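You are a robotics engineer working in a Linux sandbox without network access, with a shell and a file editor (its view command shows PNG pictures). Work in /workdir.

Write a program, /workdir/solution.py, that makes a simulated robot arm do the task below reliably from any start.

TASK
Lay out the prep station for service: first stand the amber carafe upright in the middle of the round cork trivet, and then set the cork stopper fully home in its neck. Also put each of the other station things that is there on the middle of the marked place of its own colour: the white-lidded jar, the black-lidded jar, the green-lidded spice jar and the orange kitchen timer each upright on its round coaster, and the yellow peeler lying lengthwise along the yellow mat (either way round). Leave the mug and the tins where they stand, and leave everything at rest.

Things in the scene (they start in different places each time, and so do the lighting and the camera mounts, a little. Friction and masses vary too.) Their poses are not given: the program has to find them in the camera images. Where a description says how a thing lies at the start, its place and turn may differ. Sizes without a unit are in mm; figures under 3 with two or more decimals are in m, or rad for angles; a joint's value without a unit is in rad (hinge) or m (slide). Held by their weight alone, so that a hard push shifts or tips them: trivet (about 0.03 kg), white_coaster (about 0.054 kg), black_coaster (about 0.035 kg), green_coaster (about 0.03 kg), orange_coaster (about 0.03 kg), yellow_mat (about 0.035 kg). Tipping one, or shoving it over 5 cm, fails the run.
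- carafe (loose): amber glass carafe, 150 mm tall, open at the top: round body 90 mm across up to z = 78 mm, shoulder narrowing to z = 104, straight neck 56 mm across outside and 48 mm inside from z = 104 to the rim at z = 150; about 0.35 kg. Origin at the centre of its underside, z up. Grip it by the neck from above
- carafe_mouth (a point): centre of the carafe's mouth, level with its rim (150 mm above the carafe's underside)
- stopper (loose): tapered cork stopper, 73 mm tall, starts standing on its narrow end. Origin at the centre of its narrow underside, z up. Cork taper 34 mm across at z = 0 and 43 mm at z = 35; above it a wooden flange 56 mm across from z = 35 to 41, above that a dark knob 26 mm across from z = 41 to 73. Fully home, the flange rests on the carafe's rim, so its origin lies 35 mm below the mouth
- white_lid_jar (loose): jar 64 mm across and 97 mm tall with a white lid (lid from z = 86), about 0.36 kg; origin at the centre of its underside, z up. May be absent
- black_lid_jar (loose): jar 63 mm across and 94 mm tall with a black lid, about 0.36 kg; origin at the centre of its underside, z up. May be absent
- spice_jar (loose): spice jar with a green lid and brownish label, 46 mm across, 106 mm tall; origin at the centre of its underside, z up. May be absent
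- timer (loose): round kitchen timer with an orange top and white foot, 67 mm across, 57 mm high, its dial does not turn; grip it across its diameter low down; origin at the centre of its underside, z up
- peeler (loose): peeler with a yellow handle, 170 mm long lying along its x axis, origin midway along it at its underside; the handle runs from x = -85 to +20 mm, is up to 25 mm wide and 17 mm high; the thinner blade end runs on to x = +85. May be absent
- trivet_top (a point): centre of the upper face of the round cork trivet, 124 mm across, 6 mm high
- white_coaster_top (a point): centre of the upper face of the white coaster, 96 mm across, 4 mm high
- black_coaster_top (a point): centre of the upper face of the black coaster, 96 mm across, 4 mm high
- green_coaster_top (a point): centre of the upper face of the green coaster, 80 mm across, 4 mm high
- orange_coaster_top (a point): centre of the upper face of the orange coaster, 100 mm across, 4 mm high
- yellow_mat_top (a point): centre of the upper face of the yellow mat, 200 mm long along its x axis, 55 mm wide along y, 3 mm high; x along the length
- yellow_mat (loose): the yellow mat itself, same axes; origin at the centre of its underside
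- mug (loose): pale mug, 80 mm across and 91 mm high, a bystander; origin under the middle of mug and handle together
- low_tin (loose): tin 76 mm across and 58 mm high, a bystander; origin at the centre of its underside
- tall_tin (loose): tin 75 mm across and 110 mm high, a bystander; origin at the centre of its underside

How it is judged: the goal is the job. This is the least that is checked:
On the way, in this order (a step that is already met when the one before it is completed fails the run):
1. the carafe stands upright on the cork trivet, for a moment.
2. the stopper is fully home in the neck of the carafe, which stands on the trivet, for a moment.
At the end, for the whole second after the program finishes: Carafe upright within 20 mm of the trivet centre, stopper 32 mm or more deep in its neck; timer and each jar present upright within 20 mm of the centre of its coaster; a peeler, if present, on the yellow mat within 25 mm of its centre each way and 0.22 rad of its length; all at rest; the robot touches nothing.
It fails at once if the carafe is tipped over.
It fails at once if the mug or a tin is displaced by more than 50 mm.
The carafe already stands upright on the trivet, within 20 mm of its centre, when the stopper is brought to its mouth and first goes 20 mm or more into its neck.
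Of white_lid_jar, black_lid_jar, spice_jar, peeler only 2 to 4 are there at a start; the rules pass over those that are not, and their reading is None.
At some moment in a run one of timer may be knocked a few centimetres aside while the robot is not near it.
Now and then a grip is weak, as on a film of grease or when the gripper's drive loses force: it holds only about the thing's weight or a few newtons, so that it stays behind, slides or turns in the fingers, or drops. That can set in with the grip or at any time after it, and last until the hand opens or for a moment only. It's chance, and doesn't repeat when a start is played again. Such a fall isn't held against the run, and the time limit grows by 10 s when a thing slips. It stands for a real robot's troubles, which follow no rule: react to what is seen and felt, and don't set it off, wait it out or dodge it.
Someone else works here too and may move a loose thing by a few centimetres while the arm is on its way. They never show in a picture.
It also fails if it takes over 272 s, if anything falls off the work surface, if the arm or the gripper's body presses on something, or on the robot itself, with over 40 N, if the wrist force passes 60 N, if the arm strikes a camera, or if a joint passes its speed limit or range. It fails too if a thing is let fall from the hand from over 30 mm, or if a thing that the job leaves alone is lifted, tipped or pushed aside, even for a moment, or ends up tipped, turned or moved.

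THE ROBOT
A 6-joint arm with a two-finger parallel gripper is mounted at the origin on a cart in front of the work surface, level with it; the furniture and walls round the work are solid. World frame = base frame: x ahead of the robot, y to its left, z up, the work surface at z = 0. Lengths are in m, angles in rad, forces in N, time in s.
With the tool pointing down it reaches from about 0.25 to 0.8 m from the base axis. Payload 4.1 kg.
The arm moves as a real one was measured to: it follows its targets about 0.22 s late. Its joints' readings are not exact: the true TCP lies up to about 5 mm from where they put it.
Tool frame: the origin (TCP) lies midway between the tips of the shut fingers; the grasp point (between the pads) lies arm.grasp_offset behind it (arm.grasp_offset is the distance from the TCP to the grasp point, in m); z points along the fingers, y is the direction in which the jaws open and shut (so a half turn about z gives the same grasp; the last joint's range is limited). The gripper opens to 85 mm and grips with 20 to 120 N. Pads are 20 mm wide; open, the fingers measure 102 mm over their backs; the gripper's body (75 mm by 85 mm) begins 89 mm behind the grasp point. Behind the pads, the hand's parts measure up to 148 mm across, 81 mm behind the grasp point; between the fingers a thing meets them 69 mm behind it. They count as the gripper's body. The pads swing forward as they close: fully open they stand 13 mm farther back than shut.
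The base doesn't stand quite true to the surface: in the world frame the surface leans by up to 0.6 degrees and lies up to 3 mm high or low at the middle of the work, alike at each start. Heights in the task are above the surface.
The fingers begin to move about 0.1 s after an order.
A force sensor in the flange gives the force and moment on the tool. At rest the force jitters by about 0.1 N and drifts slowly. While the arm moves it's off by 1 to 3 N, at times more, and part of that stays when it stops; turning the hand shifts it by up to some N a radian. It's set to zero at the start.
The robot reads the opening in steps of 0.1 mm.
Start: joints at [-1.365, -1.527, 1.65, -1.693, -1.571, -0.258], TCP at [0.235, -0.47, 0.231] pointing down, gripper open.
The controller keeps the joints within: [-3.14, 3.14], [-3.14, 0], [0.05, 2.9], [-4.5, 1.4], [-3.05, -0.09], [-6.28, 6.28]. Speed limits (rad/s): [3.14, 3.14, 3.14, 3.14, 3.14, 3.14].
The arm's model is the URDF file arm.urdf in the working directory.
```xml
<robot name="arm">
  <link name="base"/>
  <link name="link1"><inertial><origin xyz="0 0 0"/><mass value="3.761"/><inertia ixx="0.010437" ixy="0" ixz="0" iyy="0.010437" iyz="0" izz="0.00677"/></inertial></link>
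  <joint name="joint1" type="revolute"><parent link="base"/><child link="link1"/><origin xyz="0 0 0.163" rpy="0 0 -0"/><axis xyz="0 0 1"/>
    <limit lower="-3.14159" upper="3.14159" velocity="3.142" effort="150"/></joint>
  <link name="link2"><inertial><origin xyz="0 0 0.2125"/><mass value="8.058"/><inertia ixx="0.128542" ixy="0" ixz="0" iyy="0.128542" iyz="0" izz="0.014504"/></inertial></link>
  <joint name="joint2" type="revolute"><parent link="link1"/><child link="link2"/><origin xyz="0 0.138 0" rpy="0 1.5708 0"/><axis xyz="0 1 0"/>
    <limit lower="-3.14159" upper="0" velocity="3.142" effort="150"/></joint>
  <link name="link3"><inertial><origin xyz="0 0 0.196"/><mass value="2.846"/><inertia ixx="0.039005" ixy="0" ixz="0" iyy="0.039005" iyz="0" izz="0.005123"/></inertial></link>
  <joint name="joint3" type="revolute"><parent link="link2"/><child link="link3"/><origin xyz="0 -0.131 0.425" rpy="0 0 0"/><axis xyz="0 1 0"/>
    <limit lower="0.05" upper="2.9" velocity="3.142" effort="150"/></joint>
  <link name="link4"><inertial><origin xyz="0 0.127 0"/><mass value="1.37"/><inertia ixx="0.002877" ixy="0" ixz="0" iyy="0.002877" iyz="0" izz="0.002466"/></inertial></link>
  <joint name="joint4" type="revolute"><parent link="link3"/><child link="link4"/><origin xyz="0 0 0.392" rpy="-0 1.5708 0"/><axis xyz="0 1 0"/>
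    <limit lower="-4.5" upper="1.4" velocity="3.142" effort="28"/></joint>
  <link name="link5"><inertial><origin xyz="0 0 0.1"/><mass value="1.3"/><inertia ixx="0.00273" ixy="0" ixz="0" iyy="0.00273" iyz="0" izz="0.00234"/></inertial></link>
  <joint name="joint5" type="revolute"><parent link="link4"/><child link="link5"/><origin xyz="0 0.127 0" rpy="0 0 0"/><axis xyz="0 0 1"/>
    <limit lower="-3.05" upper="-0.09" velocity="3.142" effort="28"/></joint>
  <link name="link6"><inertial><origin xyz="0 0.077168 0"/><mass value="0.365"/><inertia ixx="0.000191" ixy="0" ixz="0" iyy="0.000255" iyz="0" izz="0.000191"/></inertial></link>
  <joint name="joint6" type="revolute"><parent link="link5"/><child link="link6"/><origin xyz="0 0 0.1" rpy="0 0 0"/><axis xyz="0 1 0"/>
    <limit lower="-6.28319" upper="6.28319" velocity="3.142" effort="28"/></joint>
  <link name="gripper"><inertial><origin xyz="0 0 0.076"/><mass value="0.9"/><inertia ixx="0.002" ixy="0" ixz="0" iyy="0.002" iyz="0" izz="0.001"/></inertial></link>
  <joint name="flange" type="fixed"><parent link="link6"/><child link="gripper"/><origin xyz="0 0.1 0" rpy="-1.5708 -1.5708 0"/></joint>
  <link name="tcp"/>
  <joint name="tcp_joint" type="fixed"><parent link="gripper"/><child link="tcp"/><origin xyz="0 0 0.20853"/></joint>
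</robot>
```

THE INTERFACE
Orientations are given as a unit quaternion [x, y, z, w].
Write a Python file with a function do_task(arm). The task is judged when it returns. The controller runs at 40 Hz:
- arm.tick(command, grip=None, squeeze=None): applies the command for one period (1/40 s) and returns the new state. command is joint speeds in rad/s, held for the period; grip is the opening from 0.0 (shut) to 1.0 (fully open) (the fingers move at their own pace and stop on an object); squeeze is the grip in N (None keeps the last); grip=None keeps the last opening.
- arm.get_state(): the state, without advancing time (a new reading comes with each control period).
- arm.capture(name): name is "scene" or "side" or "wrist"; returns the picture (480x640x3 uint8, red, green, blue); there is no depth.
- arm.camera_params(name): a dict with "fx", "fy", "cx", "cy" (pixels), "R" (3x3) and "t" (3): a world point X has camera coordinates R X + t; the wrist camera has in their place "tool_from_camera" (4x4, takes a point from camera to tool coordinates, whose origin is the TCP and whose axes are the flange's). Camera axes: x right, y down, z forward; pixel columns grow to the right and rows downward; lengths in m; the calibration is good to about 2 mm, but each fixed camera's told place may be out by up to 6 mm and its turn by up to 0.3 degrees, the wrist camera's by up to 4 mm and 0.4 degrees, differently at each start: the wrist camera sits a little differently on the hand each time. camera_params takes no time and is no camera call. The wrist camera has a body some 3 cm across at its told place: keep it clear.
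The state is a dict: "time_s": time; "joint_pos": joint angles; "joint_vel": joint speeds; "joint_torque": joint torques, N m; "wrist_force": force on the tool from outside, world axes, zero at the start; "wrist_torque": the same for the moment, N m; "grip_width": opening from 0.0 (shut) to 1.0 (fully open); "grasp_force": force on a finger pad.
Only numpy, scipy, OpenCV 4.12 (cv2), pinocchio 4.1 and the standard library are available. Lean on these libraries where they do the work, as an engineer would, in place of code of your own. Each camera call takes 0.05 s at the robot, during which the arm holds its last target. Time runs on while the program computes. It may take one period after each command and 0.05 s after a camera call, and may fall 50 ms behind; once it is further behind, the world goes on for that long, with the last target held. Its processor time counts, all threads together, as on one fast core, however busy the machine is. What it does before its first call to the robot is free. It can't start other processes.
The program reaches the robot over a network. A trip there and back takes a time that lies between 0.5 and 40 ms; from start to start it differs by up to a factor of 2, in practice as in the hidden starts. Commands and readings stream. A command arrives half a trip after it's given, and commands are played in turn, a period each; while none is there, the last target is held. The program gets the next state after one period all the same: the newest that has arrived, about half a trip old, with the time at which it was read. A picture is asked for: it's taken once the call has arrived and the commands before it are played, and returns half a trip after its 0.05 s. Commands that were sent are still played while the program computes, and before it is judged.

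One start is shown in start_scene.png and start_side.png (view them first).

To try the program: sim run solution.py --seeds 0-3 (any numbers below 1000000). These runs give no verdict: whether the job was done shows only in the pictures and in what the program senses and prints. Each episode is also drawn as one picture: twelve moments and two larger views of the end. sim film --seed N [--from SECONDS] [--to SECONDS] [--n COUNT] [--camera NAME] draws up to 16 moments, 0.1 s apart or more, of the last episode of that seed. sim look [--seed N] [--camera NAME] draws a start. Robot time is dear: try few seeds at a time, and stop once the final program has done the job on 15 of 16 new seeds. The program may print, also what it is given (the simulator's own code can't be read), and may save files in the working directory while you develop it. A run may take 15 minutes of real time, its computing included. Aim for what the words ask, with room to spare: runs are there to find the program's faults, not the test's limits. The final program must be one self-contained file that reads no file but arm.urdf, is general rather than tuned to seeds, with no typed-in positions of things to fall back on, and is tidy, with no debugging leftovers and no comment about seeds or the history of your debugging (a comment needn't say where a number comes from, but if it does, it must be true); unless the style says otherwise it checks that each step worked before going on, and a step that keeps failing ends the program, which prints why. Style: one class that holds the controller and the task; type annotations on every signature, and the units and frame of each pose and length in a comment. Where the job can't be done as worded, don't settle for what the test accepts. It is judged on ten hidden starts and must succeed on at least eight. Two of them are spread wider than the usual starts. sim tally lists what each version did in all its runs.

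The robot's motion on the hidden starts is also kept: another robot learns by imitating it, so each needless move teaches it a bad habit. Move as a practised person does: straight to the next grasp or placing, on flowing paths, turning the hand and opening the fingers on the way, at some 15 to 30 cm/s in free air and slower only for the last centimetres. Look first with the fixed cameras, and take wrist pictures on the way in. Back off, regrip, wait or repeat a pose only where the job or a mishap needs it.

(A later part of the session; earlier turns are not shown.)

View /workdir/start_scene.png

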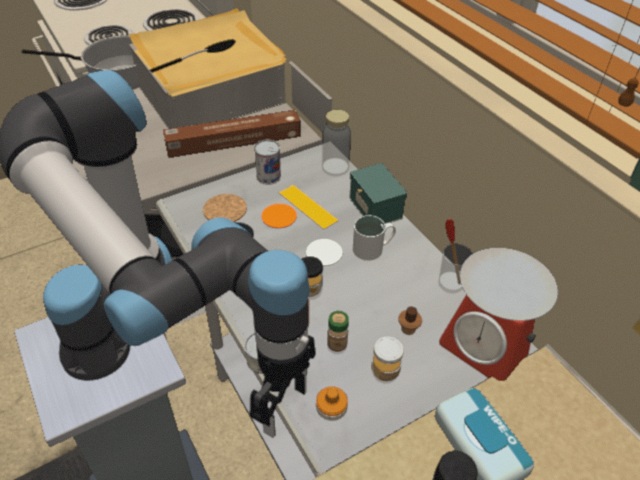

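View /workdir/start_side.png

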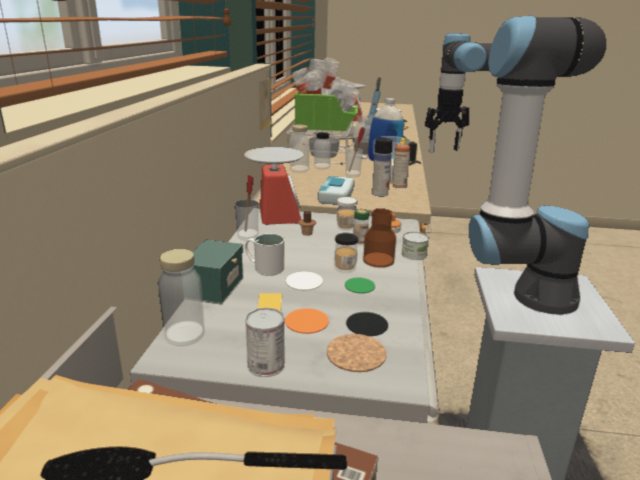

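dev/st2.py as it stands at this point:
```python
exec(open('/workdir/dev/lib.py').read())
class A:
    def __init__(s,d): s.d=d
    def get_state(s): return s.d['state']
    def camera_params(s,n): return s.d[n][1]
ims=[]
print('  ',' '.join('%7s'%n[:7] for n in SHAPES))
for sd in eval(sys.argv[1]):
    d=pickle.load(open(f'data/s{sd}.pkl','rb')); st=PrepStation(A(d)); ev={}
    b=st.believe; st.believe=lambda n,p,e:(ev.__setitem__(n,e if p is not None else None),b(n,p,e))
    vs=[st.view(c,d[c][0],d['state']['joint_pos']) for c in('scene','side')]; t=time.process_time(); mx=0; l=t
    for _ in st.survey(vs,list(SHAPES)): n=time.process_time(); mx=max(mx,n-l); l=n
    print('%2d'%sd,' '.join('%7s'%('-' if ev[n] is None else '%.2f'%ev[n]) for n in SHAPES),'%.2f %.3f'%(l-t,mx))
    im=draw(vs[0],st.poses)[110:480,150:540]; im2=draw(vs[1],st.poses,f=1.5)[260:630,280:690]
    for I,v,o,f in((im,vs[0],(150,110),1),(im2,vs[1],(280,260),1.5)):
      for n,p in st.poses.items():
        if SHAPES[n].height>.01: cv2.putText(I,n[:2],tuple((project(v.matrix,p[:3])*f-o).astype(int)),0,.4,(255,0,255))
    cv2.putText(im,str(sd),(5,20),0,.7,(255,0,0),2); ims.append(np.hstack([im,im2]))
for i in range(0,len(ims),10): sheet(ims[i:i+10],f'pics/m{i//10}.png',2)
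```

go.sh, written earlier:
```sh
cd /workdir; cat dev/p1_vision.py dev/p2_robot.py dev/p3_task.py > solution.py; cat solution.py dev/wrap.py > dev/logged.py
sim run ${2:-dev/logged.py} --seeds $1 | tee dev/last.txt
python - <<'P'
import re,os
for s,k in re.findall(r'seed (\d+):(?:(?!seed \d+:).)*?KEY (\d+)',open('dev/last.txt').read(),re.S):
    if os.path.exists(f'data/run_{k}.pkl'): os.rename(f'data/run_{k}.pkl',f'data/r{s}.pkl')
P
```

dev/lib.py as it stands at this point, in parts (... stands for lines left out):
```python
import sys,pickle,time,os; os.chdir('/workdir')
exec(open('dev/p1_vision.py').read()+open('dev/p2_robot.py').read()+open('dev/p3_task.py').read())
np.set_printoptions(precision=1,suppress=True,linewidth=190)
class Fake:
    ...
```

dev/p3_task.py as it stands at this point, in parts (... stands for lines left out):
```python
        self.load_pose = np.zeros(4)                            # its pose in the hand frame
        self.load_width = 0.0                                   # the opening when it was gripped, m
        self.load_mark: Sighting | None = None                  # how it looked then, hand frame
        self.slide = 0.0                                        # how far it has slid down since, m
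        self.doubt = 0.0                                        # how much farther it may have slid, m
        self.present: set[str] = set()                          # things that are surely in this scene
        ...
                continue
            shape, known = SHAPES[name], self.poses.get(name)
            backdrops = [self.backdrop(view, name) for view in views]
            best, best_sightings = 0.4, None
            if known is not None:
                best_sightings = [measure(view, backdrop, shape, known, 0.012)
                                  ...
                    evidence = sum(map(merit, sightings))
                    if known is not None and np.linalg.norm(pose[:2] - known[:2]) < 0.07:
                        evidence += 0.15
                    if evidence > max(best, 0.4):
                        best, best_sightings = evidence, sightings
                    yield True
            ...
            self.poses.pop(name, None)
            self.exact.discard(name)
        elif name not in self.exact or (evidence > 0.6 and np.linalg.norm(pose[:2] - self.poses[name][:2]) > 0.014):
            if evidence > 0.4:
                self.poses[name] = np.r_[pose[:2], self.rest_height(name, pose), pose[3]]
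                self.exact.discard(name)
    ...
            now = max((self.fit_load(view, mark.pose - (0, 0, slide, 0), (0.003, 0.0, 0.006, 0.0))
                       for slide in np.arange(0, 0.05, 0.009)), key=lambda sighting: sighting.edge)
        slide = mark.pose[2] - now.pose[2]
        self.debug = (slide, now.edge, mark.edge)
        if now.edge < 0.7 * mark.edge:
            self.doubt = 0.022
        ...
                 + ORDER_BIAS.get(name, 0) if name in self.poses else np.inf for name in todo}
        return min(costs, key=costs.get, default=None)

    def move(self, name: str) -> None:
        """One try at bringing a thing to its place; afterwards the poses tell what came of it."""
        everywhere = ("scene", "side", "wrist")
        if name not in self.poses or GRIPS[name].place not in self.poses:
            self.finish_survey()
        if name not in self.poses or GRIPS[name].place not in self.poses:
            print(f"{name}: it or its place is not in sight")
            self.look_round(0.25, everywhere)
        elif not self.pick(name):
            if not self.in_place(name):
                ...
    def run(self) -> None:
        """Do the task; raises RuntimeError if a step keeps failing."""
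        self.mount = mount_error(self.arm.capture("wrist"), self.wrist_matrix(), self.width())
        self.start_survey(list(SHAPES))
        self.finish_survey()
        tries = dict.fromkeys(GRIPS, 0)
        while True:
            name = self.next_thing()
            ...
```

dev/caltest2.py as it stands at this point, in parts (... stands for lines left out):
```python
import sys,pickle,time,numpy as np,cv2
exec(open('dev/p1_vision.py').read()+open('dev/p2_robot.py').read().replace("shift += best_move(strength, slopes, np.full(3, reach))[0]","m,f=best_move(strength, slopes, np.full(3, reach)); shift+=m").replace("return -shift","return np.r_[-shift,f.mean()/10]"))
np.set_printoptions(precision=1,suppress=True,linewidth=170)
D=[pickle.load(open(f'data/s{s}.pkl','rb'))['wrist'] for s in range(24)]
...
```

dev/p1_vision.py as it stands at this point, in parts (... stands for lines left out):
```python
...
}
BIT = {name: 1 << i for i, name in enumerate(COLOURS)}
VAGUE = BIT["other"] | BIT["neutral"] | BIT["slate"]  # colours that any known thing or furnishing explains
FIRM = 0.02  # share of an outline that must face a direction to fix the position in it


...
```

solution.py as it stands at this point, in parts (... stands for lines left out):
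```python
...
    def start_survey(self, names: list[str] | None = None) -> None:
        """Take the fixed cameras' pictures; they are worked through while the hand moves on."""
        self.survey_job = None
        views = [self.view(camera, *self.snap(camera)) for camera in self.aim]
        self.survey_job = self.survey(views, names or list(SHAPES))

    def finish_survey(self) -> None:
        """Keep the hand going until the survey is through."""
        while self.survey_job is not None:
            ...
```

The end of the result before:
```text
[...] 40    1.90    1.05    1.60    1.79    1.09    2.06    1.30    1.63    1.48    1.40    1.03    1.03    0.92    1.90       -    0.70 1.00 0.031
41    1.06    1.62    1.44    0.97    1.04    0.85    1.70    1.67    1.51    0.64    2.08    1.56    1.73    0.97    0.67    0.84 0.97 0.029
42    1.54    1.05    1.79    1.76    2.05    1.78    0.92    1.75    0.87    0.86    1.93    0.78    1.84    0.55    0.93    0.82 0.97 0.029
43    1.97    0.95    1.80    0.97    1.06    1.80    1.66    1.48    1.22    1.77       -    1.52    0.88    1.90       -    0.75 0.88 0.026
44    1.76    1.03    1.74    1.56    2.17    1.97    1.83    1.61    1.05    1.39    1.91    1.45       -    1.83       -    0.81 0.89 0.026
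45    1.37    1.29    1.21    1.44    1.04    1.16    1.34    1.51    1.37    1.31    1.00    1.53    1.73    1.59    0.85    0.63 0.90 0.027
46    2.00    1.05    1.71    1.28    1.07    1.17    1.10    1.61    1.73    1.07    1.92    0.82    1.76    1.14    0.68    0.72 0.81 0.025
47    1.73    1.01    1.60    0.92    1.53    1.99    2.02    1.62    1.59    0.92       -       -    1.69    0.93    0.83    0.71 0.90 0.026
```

```bash
cd /workdir; python dev/st2.py '[10,25,17,13,39,34,30,37,42,20]' >/dev/null
```

View /workdir/pics/m0.png

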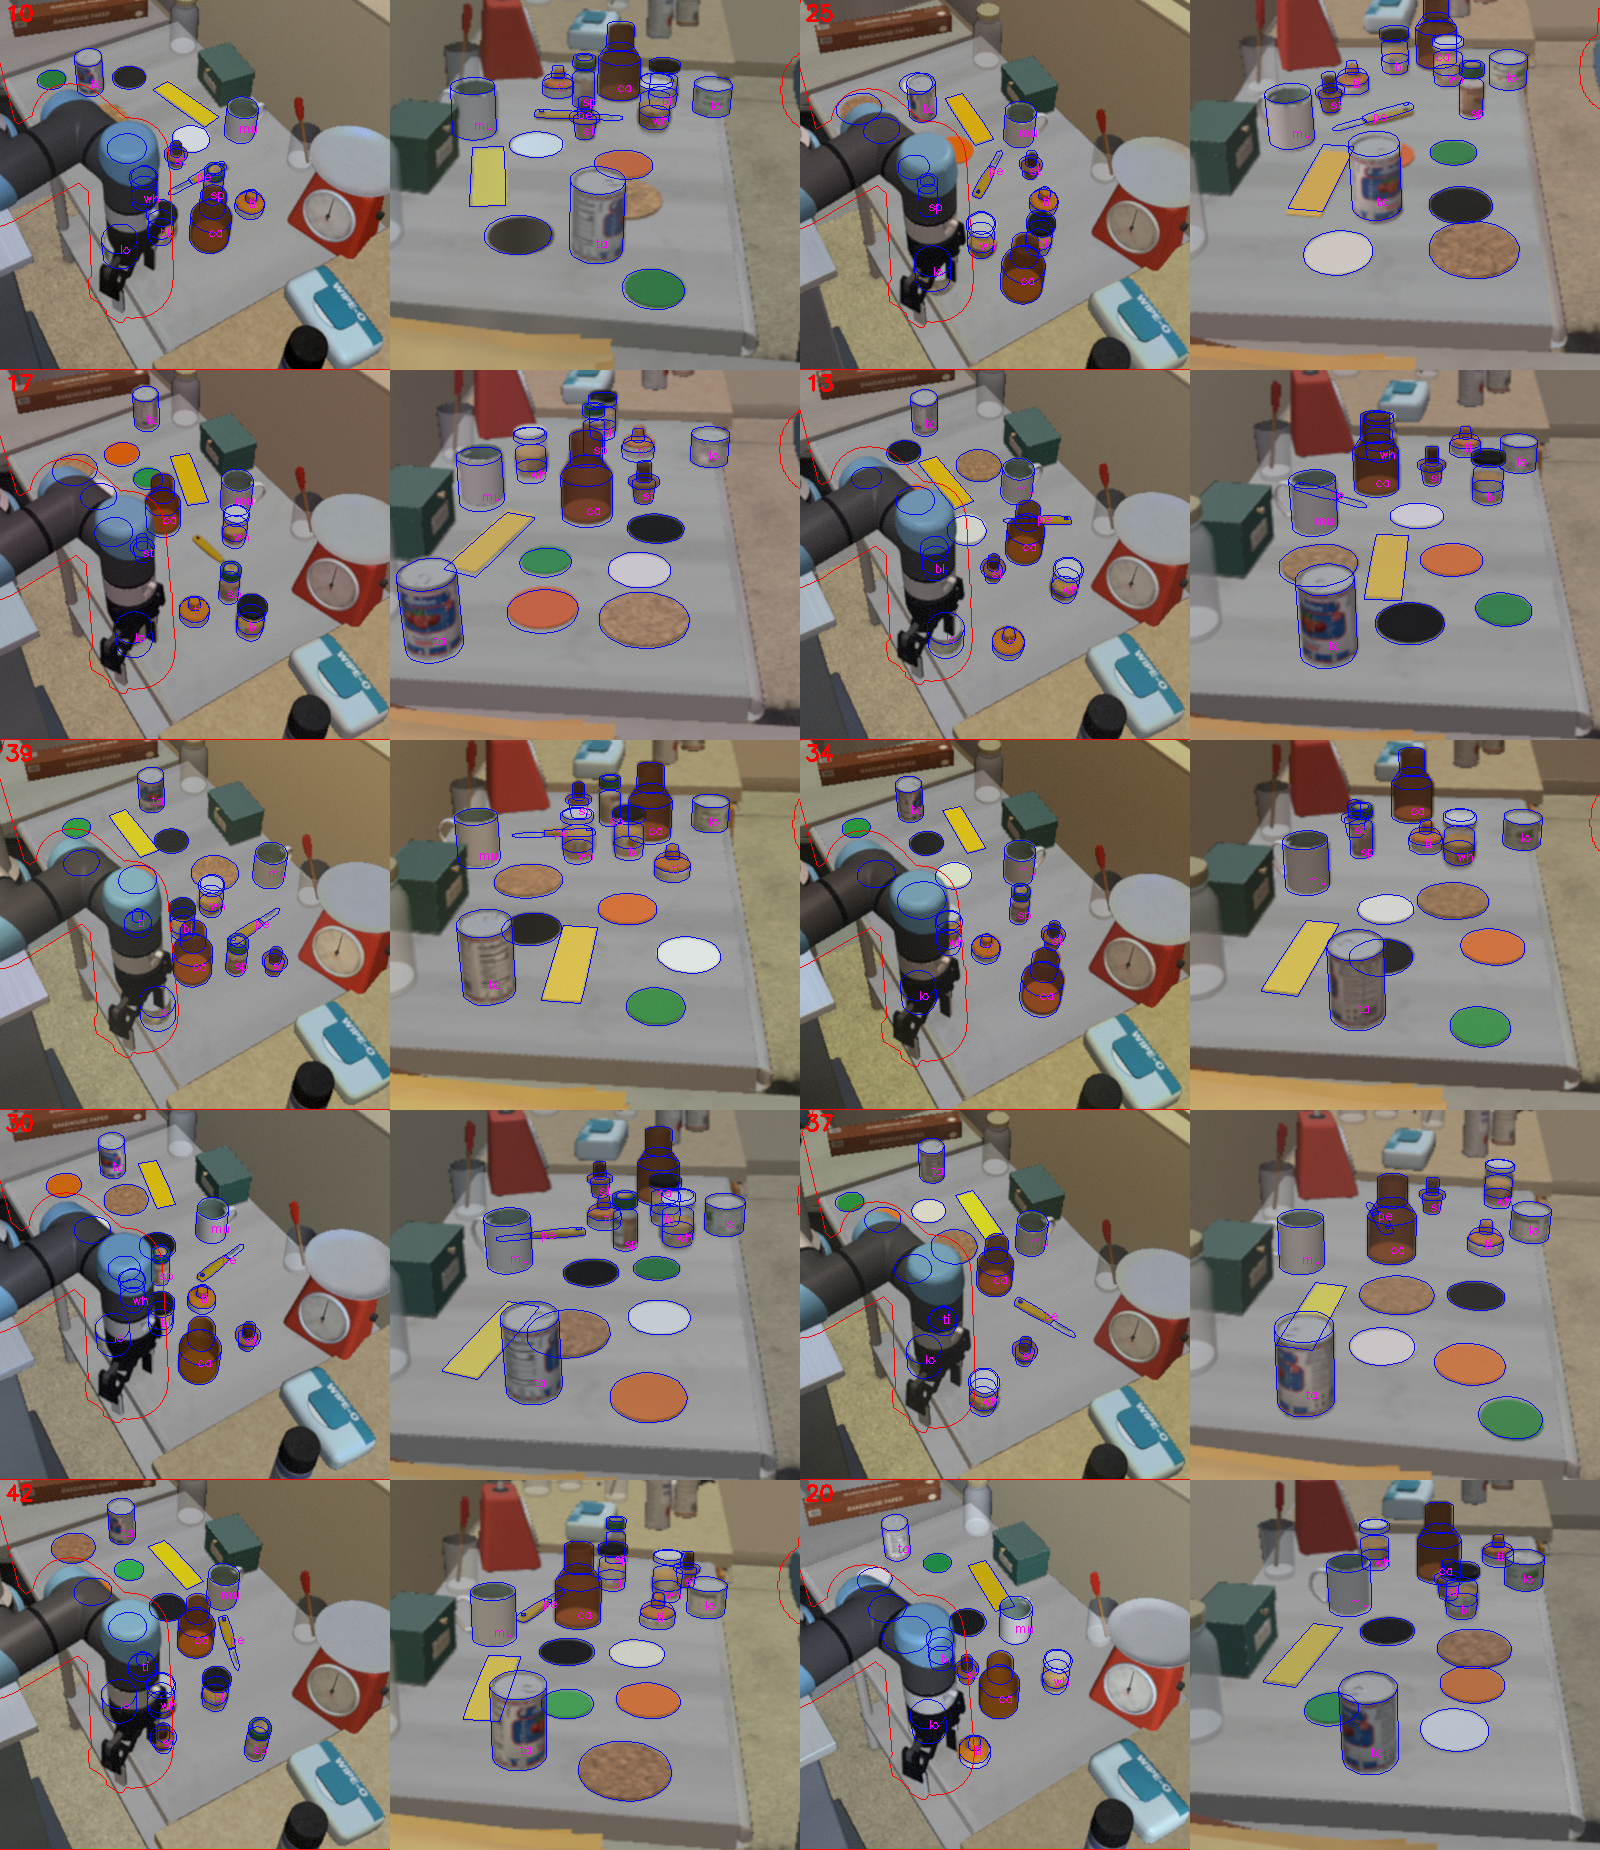

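```bash
cd /workdir; python - <<'E'
s=open('dev/p3_task.py').read()
def rep(a,b):
    global s
    assert a in s,a
    s=s.replace(a,b)
rep("best, best_sightings = 0.4, None","best, best_sightings = -np.inf, None")
rep("if evidence > max(best, 0.4):","if evidence > max(best, FOUND):")
rep("            if evidence > 0.4:","            if evidence > FOUND:")
rep("        self.start_survey(list(SHAPES))\n        self.finish_survey()\n","""        views = [self.view(camera, *self.snap(camera)) for camera in self.aim]
        deque(self.survey(views, list(SHAPES)), maxlen=0)
        deque(self.survey(views, [name for name in SHAPES if name not in (*self.poses, *OPTIONAL)]), maxlen=0)
""")
rep('''    def move(self, name: str) -> None:''','''    def seek(self) -> None:
        """Look round from above the other half of the table, for a thing that is hidden from here."""
        x, y = (TABLE_LOW + TABLE_HIGH) / 2 + (-0.05, -0.22 * np.sign(self.carrot[1]))
        self.plan(np.array([x, y, 0.3, np.arctan2(y, x), 0]), self.way_out(), 0.0)
        while self.route:
            self.tick()
        self.look_round(0.3, ALL_CAMERAS)

    def move(self, name: str) -> None:''')
rep('        everywhere = ("scene", "side", "wrist")\n','')
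rep("self.look_round(0.25, everywhere)","self.seek()")
rep("everywhere","ALL_CAMERAS")
rep("        self.slide = 0.0   ","        self.debug = None\n        self.slide = 0.0   ")
rep("self.debug = (slide, now.edge, mark.edge)","self.debug = np.array([slide*1000, now.edge*100, mark.edge*100])")
open('dev/p3_task.py','w').write(s)
s=open('dev/p1_vision.py').read()
rep("FIRM = 0.02 ",'ALL_CAMERAS = ("scene", "side", "wrist")\nFOUND = 0.28  # merit, summed over the views, from which a thing counts as found\nFIRM = 0.02 ')
open('dev/p1_vision.py','w').write(s)
E
python dev/st2.py 'range(48)' | awk '{print $1,$3,$5,$12,$13,$14,$16}' | column -c 200; time bash dev/go.sh 0,1,10,17
```

```text
seed 0: stopped at 41.34 s: the program stopped with an error, or used up its computing time (41.34 s, 0.92 s of it while the program computed)
  peaks (forces smoothed over 0.04 s; joint_speed as a share of its limit): {'wrist_N': 9.73, 'joint_speed': 0.3}
  printed:
    Traceback (most recent call last):
      File "/workdir/dev/logged.py", line 1353, in do_task
        r.capture('scene'); r.capture('side')
        ~~~~~~~~~^^^^^^^^^
      File "/workdir/dev/logged.py", line 1340, in capture
        s.put(dict(cam=n,im=im,par=s.arm.camera_params(n),a=a,b=s.arm.get_state(),poses=dict(p.poses),load=p.load,load_pose=p.load_pose.copy(),mount=p.mount.copy(),aim={k:v.copy() for k,v in p.aim.items()},exact=set(p.exact))); return im
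        ~~~~~^^^^^^^^^^^^^^^^^^^^^^^^^^^^^^^^^^^^^^^^^^^^^^^^^^^^^^^^^^^^^^^^^^^^^^^^^^^^^^^^^^^^^^^^^^^^^^^^^^^^^^^^^^^^^^^^^^^^^^^^^^^^^^^^^^^^^^^^^^^^^^^^^^^^^^^^^^^^^^^^^^^^^^^^^^^^^^^^^^^^^^^^^^^^^^^^^^^^^^^^^^^^^^^^^^^^^
      File "/workdir/dev/logged.py", line 1335, in put
        def put(s,x): _pk.dump(x,s.f); s.f.flush()
                      ~~~~~~~~^^^^^^^
    OSError: [Errno 27] File too large
    KEY 47830950
    1.1 carafe
    8.6 carafe touch [-0.2 -0.  -2.8] [ 0.  55.4 57. ]
    8.9   off [-0.   0.5]
    8.9 stopper
    17.6 stopper touch [-0.   0.  -3.2] [ 0.  60.7 73.3]
    17.9   off [-0.6 -0.6]
    17.9 peeler
    26.3 peeler touch [-0.4 -0.1 -3. ] [ 0.  62.9 48. ]
    26.6   off [-0.3 -0.6]
    26.6 spice_jar
    33.1 spice_jar touch [-0.  0. -3.] [ 0.  75.9 73.4]
    33.5   off [-0.   0.5]
    33.5 black_lid_jar
    41.1 black_lid_jar touch [-0.2  0.1 -3.2] [ 0.  74.9 73.2]
    Traceback (most recent call last):
      File "/workdir/dev/logged.py", line 1348, in do_task
        try: p.run()
             ~~~~~^^
      File "/workdir/dev/logged.py", line 1318, in run
        self.move(name)
        ~~~~~~~~~^^^^^^
      File "/workdir/dev/logged.py", line 1293, in move
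        self.start_survey(self.most_wanted("timer"))
        ~~~~~~~~~~~~~~~~~^^^^^^^^^^^^^^^^^^^^^^^^^^^
      File "/workdir/dev/logged.py", line 948, in start_survey
        self.survey_job = self.survey([self.view(camera, *self.snap(camera)) for camera in cameras], names)
                                                          ~~~~~~~~~^^^^^^^^
      File "/workdir/dev/logged.py", line 803, in snap
        picture = self.arm.capture(camera)
      File "/workdir/dev/logged.py", line 1340, in capture
        s.put(dict(cam=n,im=im,par=s.arm.camera_params(n),a=a,b=s.arm.get_state(),poses=dict(p.poses),load=p.load,load_pose=p.load_pose.copy(),mount=p.mount.copy(),aim={k:v.copy() for k,v in p.aim.items()},exact=set(p.exact))); return im
        ~~~~~^^^^^^^^^^^^^^^^^^^^^^^^^^^^^^^^^^^^^^^^^^^^^^^^^^^^^^^^^^^^^^^^^^^^^^^^^^^^^^^^^^^^^^^^^^^^^^^^^^^^^^^^^^^^^^^^^^^^^^^^^^^^^^^^^^^^^^^^^^^^^^^^^^^^^^^^^^^^^^^^^^^^^^^^^^^^^^^^^^^^^^^^^^^^^^^^^^^^^^^^^^^^^^^^^^^^^
      File "/workdir/dev/logged.py", line 1335, in put
        def put(s,x): _pk.dump(x,s.f); s.f.flush()
                      ~~~~~~~~^^^^^^^
    OSError: [Errno 27] File too large
    
    41.3 END {'carafe': [-0.0, 1.0], 'stopper': [-1.0, -1.0], 'peeler': [-0.0, -1.0], 'spice_jar': [-0.0, 0.0], 'white_lid_jar': [-89.0, -443.0], 'black_lid_jar': [-0.0, 0.0], 'timer': [-138.0, -473.0]}
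    Exception ignored in: <_io.BufferedWriter name='data/run_47830950.pkl'>
    OSError: [Errno 27] File too large
seed 1: stopped at 40.23 s: the program stopped with an error, or used up its computing time (40.23 s, 0.81 s of it while the program computed)
  peaks (forces smoothed over 0.04 s; joint_speed as a share of its limit): {'wrist_N': 9.33, 'joint_speed': 0.23}
  printed:
    Traceback (most recent call last):
      File "/workdir/dev/logged.py", line 1353, in do_task
        r.capture('scene'); r.capture('side')
        ~~~~~~~~~^^^^^^^^^
      File "/workdir/dev/logged.py", line 1340, in capture
        s.put(dict(cam=n,im=im,par=s.arm.camera_params(n),a=a,b=s.arm.get_state(),poses=dict(p.poses),load=p.load,load_pose=p.load_pose.copy(),mount=p.mount.copy(),aim={k:v.copy() for k,v in p.aim.items()},exact=set(p.exact))); return im
        ~~~~~^^^^^^^^^^^^^^^^^^^^^^^^^^^^^^^^^^^^^^^^^^^^^^^^^^^^^^^^^^^^^^^^^^^^^^^^^^^^^^^^^^^^^^^^^^^^^^^^^^^^^^^^^^^^^^^^^^^^^^^^^^^^^^^^^^^^^^^^^^^^^^^^^^^^^^^^^^^^^^^^^^^^^^^^^^^^^^^^^^^^^^^^^^^^^^^^^^^^^^^^^^^^^^^^^^^^^
      File "/workdir/dev/logged.py", line 1335, in put
        def put(s,x): _pk.dump(x,s.f); s.f.flush()
                      ~~~~~~~~^^^^^^^
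    OSError: [Errno 27] File too large
    KEY 50285064
    1.1 carafe
    7.8 carafe touch [-0.2  0.  -2.9] [ 0.  56.3 57.1]
    8.1   off [-0.2  0. ]
    8.1 stopper
    16.3 stopper touch [ 0.   0.  -3.4] [ 0.  58.6 67.7]
    16.7   off [-0.4  0.3]
    16.7 white_lid_jar
    25.0 white_lid_jar touch [-0.2  0.1 -3.4] [ 0.  50.4 46.3]
    25.4   off [ 0.2 -0.7]
    25.4 black_lid_jar
    33.2 black_lid_jar touch [-0.2  0.  -3.2] [ 0.  71.6 73.2]
    33.5   off [-0.2  0. ]
    33.5 timer
    40.0 timer touch [-0.1 -0.  -2.8] [ 0.  59.7 58.7]
    Traceback (most recent call last):
      File "/workdir/dev/logged.py", line 1348, in do_task
        try: p.run()
             ~~~~~^^
      File "/workdir/dev/logged.py", line 1318, in run
        self.move(name)
        ~~~~~~~~~^^^^^^
      File "/workdir/dev/logged.py", line 1293, in move
        self.start_survey(self.most_wanted("timer"))
        ~~~~~~~~~~~~~~~~~^^^^^^^^^^^^^^^^^^^^^^^^^^^
      File "/workdir/dev/logged.py", line 948, in start_survey
        self.survey_job = self.survey([self.view(camera, *self.snap(camera)) for camera in cameras], names)
                                                          ~~~~~~~~~^^^^^^^^
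      File "/workdir/dev/logged.py", line 803, in snap
        picture = self.arm.capture(camera)
      File "/workdir/dev/logged.py", line 1340, in capture
        s.put(dict(cam=n,im=im,par=s.arm.camera_params(n),a=a,b=s.arm.get_state(),poses=dict(p.poses),load=p.load,load_pose=p.load_pose.copy(),mount=p.mount.copy(),aim={k:v.copy() for k,v in p.aim.items()},exact=set(p.exact))); return im
        ~~~~~^^^^^^^^^^^^^^^^^^^^^^^^^^^^^^^^^^^^^^^^^^^^^^^^^^^^^^^^^^^^^^^^^^^^^^^^^^^^^^^^^^^^^^^^^^^^^^^^^^^^^^^^^^^^^^^^^^^^^^^^^^^^^^^^^^^^^^^^^^^^^^^^^^^^^^^^^^^^^^^^^^^^^^^^^^^^^^^^^^^^^^^^^^^^^^^^^^^^^^^^^^^^^^^^^^^^^
      File "/workdir/dev/logged.py", line 1335, in put
        def put(s,x): _pk.dump(x,s.f); s.f.flush()
                      ~~~~~~~~^^^^^^^
    OSError: [Errno 27] File too large
    
    40.2 END {'carafe': [-0.0, 0.0], 'stopper': [-0.0, 0.0], 'white_lid_jar': [0.0, -1.0], 'black_lid_jar': [-0.0, 0.0], 'timer': [-0.0, -0.0]}
    Exception ignored in: <_io.BufferedWriter name='data/run_50285064.pkl'>
    OSError: [Errno 27] File too large
seed 10: stopped at 37.66 s: the program stopped with an error, or used up its computing time (37.66 s, 0.98 s of it while the program computed)
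  peaks (forces smoothed over 0.04 s; joint_speed as a share of its limit): {'wrist_N': 8.45, 'joint_speed': 0.5}
  printed:
    Traceback (most recent call last):
      File "/workdir/dev/logged.py", line 1353, in do_task
        r.capture('scene'); r.capture('side')
        ~~~~~~~~~^^^^^^^^^
      File "/workdir/dev/logged.py", line 1340, in capture
        s.put(dict(cam=n,im=im,par=s.arm.camera_params(n),a=a,b=s.arm.get_state(),poses=dict(p.poses),load=p.load,load_pose=p.load_pose.copy(),mount=p.mount.copy(),aim={k:v.copy() for k,v in p.aim.items()},exact=set(p.exact))); return im
        ~~~~~^^^^^^^^^^^^^^^^^^^^^^^^^^^^^^^^^^^^^^^^^^^^^^^^^^^^^^^^^^^^^^^^^^^^^^^^^^^^^^^^^^^^^^^^^^^^^^^^^^^^^^^^^^^^^^^^^^^^^^^^^^^^^^^^^^^^^^^^^^^^^^^^^^^^^^^^^^^^^^^^^^^^^^^^^^^^^^^^^^^^^^^^^^^^^^^^^^^^^^^^^^^^^^^^^^^^^
      File "/workdir/dev/logged.py", line 1335, in put
        def put(s,x): _pk.dump(x,s.f); s.f.flush()
                      ~~~~~~~~^^^^^^^
    OSError: [Errno 27] File too large
    KEY 50403902
    1.1 carafe
    8.3 carafe touch [-0.4  0.2 -3.1] [ 1.  57.6 57.8]
    8.7   off [0.2 0.2]
    8.7 stopper
    15.3 stopper touch [ 0.  -0.  -3.3] [ 2.  63.1 71.6]
    15.7   off [-0.8  0.2]
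    15.7 white_lid_jar
    21.7 white_lid_jar touch [-0.2  0.1 -2.7] [ 0.  56.1 46.2]
    22.1   off [-3.9  2.6]
    22.1 peeler
    28.9 peeler touch [-0.3 -0.  -3. ] [ 0.  68.  71.2]
    29.2   off [-0.5 -0. ]
    29.2 spice_jar
    37.4 spice_jar touch [-0.  -0.  -2.8] [ 0.  74.9 74.5]
    Traceback (most recent call last):
      File "/workdir/dev/logged.py", line 1348, in do_task
        try: p.run()
             ~~~~~^^
      File "/workdir/dev/logged.py", line 1318, in run
        self.move(name)
        ~~~~~~~~~^^^^^^
      File "/workdir/dev/logged.py", line 1293, in move
        self.start_survey(self.most_wanted("timer"))
        ~~~~~~~~~~~~~~~~~^^^^^^^^^^^^^^^^^^^^^^^^^^^
      File "/workdir/dev/logged.py", line 948, in start_survey
        self.survey_job = self.survey([self.view(camera, *self.snap(camera)) for camera in cameras], names)
                                                          ~~~~~~~~~^^^^^^^^
      File "/workdir/dev/logged.py", line 803, in snap
        picture = self.arm.capture(camera)
      File "/workdir/dev/logged.py", line 1340, in capture
        s.put(dict(cam=n,im=im,par=s.arm.camera_params(n),a=a,b=s.arm.get_state(),poses=dict(p.poses),load=p.load,load_pose=p.load_pose.copy(),mount=p.mount.copy(),aim={k:v.copy() for k,v in p.aim.items()},exact=set(p.exact))); return im
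        ~~~~~^^^^^^^^^^^^^^^^^^^^^^^^^^^^^^^^^^^^^^^^^^^^^^^^^^^^^^^^^^^^^^^^^^^^^^^^^^^^^^^^^^^^^^^^^^^^^^^^^^^^^^^^^^^^^^^^^^^^^^^^^^^^^^^^^^^^^^^^^^^^^^^^^^^^^^^^^^^^^^^^^^^^^^^^^^^^^^^^^^^^^^^^^^^^^^^^^^^^^^^^^^^^^^^^^^^^^
      File "/workdir/dev/logged.py", line 1335, in put
        def put(s,x): _pk.dump(x,s.f); s.f.flush()
                      ~~~~~~~~^^^^^^^
    OSError: [Errno 27] File too large
    
    37.6 END {'carafe': [0.0, 0.0], 'stopper': [-1.0, 0.0], 'peeler': [-1.0, -0.0], 'spice_jar': [-0.0, -0.0], 'white_lid_jar': [-4.0, 3.0], 'black_lid_jar': [-198.0, -520.0], 'timer': [154.0, -310.0]}
    Exception ignored in: <_io.BufferedWriter name='data/run_50403902.pkl'>
    OSError: [Errno 27] File too large
seed 17: stopped at 40.41 s: the program stopped with an error, or used up its computing time (40.41 s, 0.92 s of it while the program computed)
  peaks (forces smoothed over 0.04 s; joint_speed as a share of its limit): {'wrist_N': 8.18, 'joint_speed': 0.37}; upsets: ['timer knocked at 22.2 s']
  printed:
    Traceback (most recent call last):
      File "/workdir/dev/logged.py", line 1353, in do_task
        r.capture('scene'); r.capture('side')
        ~~~~~~~~~^^^^^^^^^
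      File "/workdir/dev/logged.py", line 1340, in capture
        s.put(dict(cam=n,im=im,par=s.arm.camera_params(n),a=a,b=s.arm.get_state(),poses=dict(p.poses),load=p.load,load_pose=p.load_pose.copy(),mount=p.mount.copy(),aim={k:v.copy() for k,v in p.aim.items()},exact=set(p.exact))); return im
        ~~~~~^^^^^^^^^^^^^^^^^^^^^^^^^^^^^^^^^^^^^^^^^^^^^^^^^^^^^^^^^^^^^^^^^^^^^^^^^^^^^^^^^^^^^^^^^^^^^^^^^^^^^^^^^^^^^^^^^^^^^^^^^^^^^^^^^^^^^^^^^^^^^^^^^^^^^^^^^^^^^^^^^^^^^^^^^^^^^^^^^^^^^^^^^^^^^^^^^^^^^^^^^^^^^^^^^^^^^
      File "/workdir/dev/logged.py", line 1335, in put
        def put(s,x): _pk.dump(x,s.f); s.f.flush()
                      ~~~~~~~~^^^^^^^
    OSError: [Errno 27] File too large
    KEY 49183487
    1.1 carafe
    8.2 carafe touch [-0.2 -0.1 -2.7] [ 0.  56.1 57.2]
    8.5   off [-0.2 -0.3]
    8.5 stopper
    16.0 stopper touch [-0.  -0.  -2.8] [ 0.  61.3 67.4]
    16.4   off [-0.5 -0.5]
    16.4 spice_jar
    24.6 spice_jar touch [-0.1 -0.  -2.5] [ 1.4 79.7 77.3]
    24.9   off [-0.1 -0. ]
    24.9 white_lid_jar
    32.0 white_lid_jar touch [-0.2 -0.  -3.2] [ 0.  55.6 48.7]
    32.3   off [0.4 0.2]
    32.3 peeler
    40.2 peeler touch [-0.  -0.  -3.2] [ 0.  58.7 41.1]
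    Traceback (most recent call last):
      File "/workdir/dev/logged.py", line 1348, in do_task
        try: p.run()
             ~~~~~^^
      File "/workdir/dev/logged.py", line 1318, in run
        self.move(name)
        ~~~~~~~~~^^^^^^
      File "/workdir/dev/logged.py", line 1293, in move
        self.start_survey(self.most_wanted("timer"))
        ~~~~~~~~~~~~~~~~~^^^^^^^^^^^^^^^^^^^^^^^^^^^
      File "/workdir/dev/logged.py", line 948, in start_survey
        self.survey_job = self.survey([self.view(camera, *self.snap(camera)) for camera in cameras], names)
                                                          ~~~~~~~~~^^^^^^^^
      File "/workdir/dev/logged.py", line 803, in snap
        picture = self.arm.capture(camera)
      File "/workdir/dev/logged.py", line 1340, in capture
        s.put(dict(cam=n,im=im,par=s.arm.camera_params(n),a=a,b=s.arm.get_state(),poses=dict(p.poses),load=p.load,load_pose=p.load_pose.copy(),mount=p.mount.copy(),aim={k:v.copy() for k,v in p.aim.items()},exact=set(p.exact))); return im
        ~~~~~^^^^^^^^^^^^^^^^^^^^^^^^^^^^^^^^^^^^^^^^^^^^^^^^^^^^^^^^^^^^^^^^^^^^^^^^^^^^^^^^^^^^^^^^^^^^^^^^^^^^^^^^^^^^^^^^^^^^^^^^^^^^^^^^^^^^^^^^^^^^^^^^^^^^^^^^^^^^^^^^^^^^^^^^^^^^^^^^^^^^^^^^^^^^^^^^^^^^^^^^^^^^^^^^^^^^^
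      File "/workdir/dev/logged.py", line 1335, in put
        def put(s,x): _pk.dump(x,s.f); s.f.flush()
                      ~~~~~~~~^^^^^^^
    OSError: [Errno 27] File too large
    
    40.4 END {'carafe': [-0.0, -0.0], 'stopper': [-0.0, -0.0], 'peeler': [-0.0, -0.0], 'spice_jar': [-0.0, -0.0], 'white_lid_jar': [0.0, 0.0], 'black_lid_jar': [114.0, -427.0], 'timer': [-150.0, -608.0]}
    Exception ignored in: <_io.BufferedWriter name='data/run_49183487.pkl'>
    OSError: [Errno 27] File too large
seed 0 drawn, picture: /workdir/pics/film_68_0.png
seed 1 drawn, picture: /workdir/pics/film_68_1.png
seed 10 drawn, picture: /workdir/pics/film_68_10.png
seed 17 drawn, picture: /workdir/pics/film_68_17.png
4 run
bash: column: command not found

real	1m45.959s
user	0m0.070s
sys	0m0.038s
```

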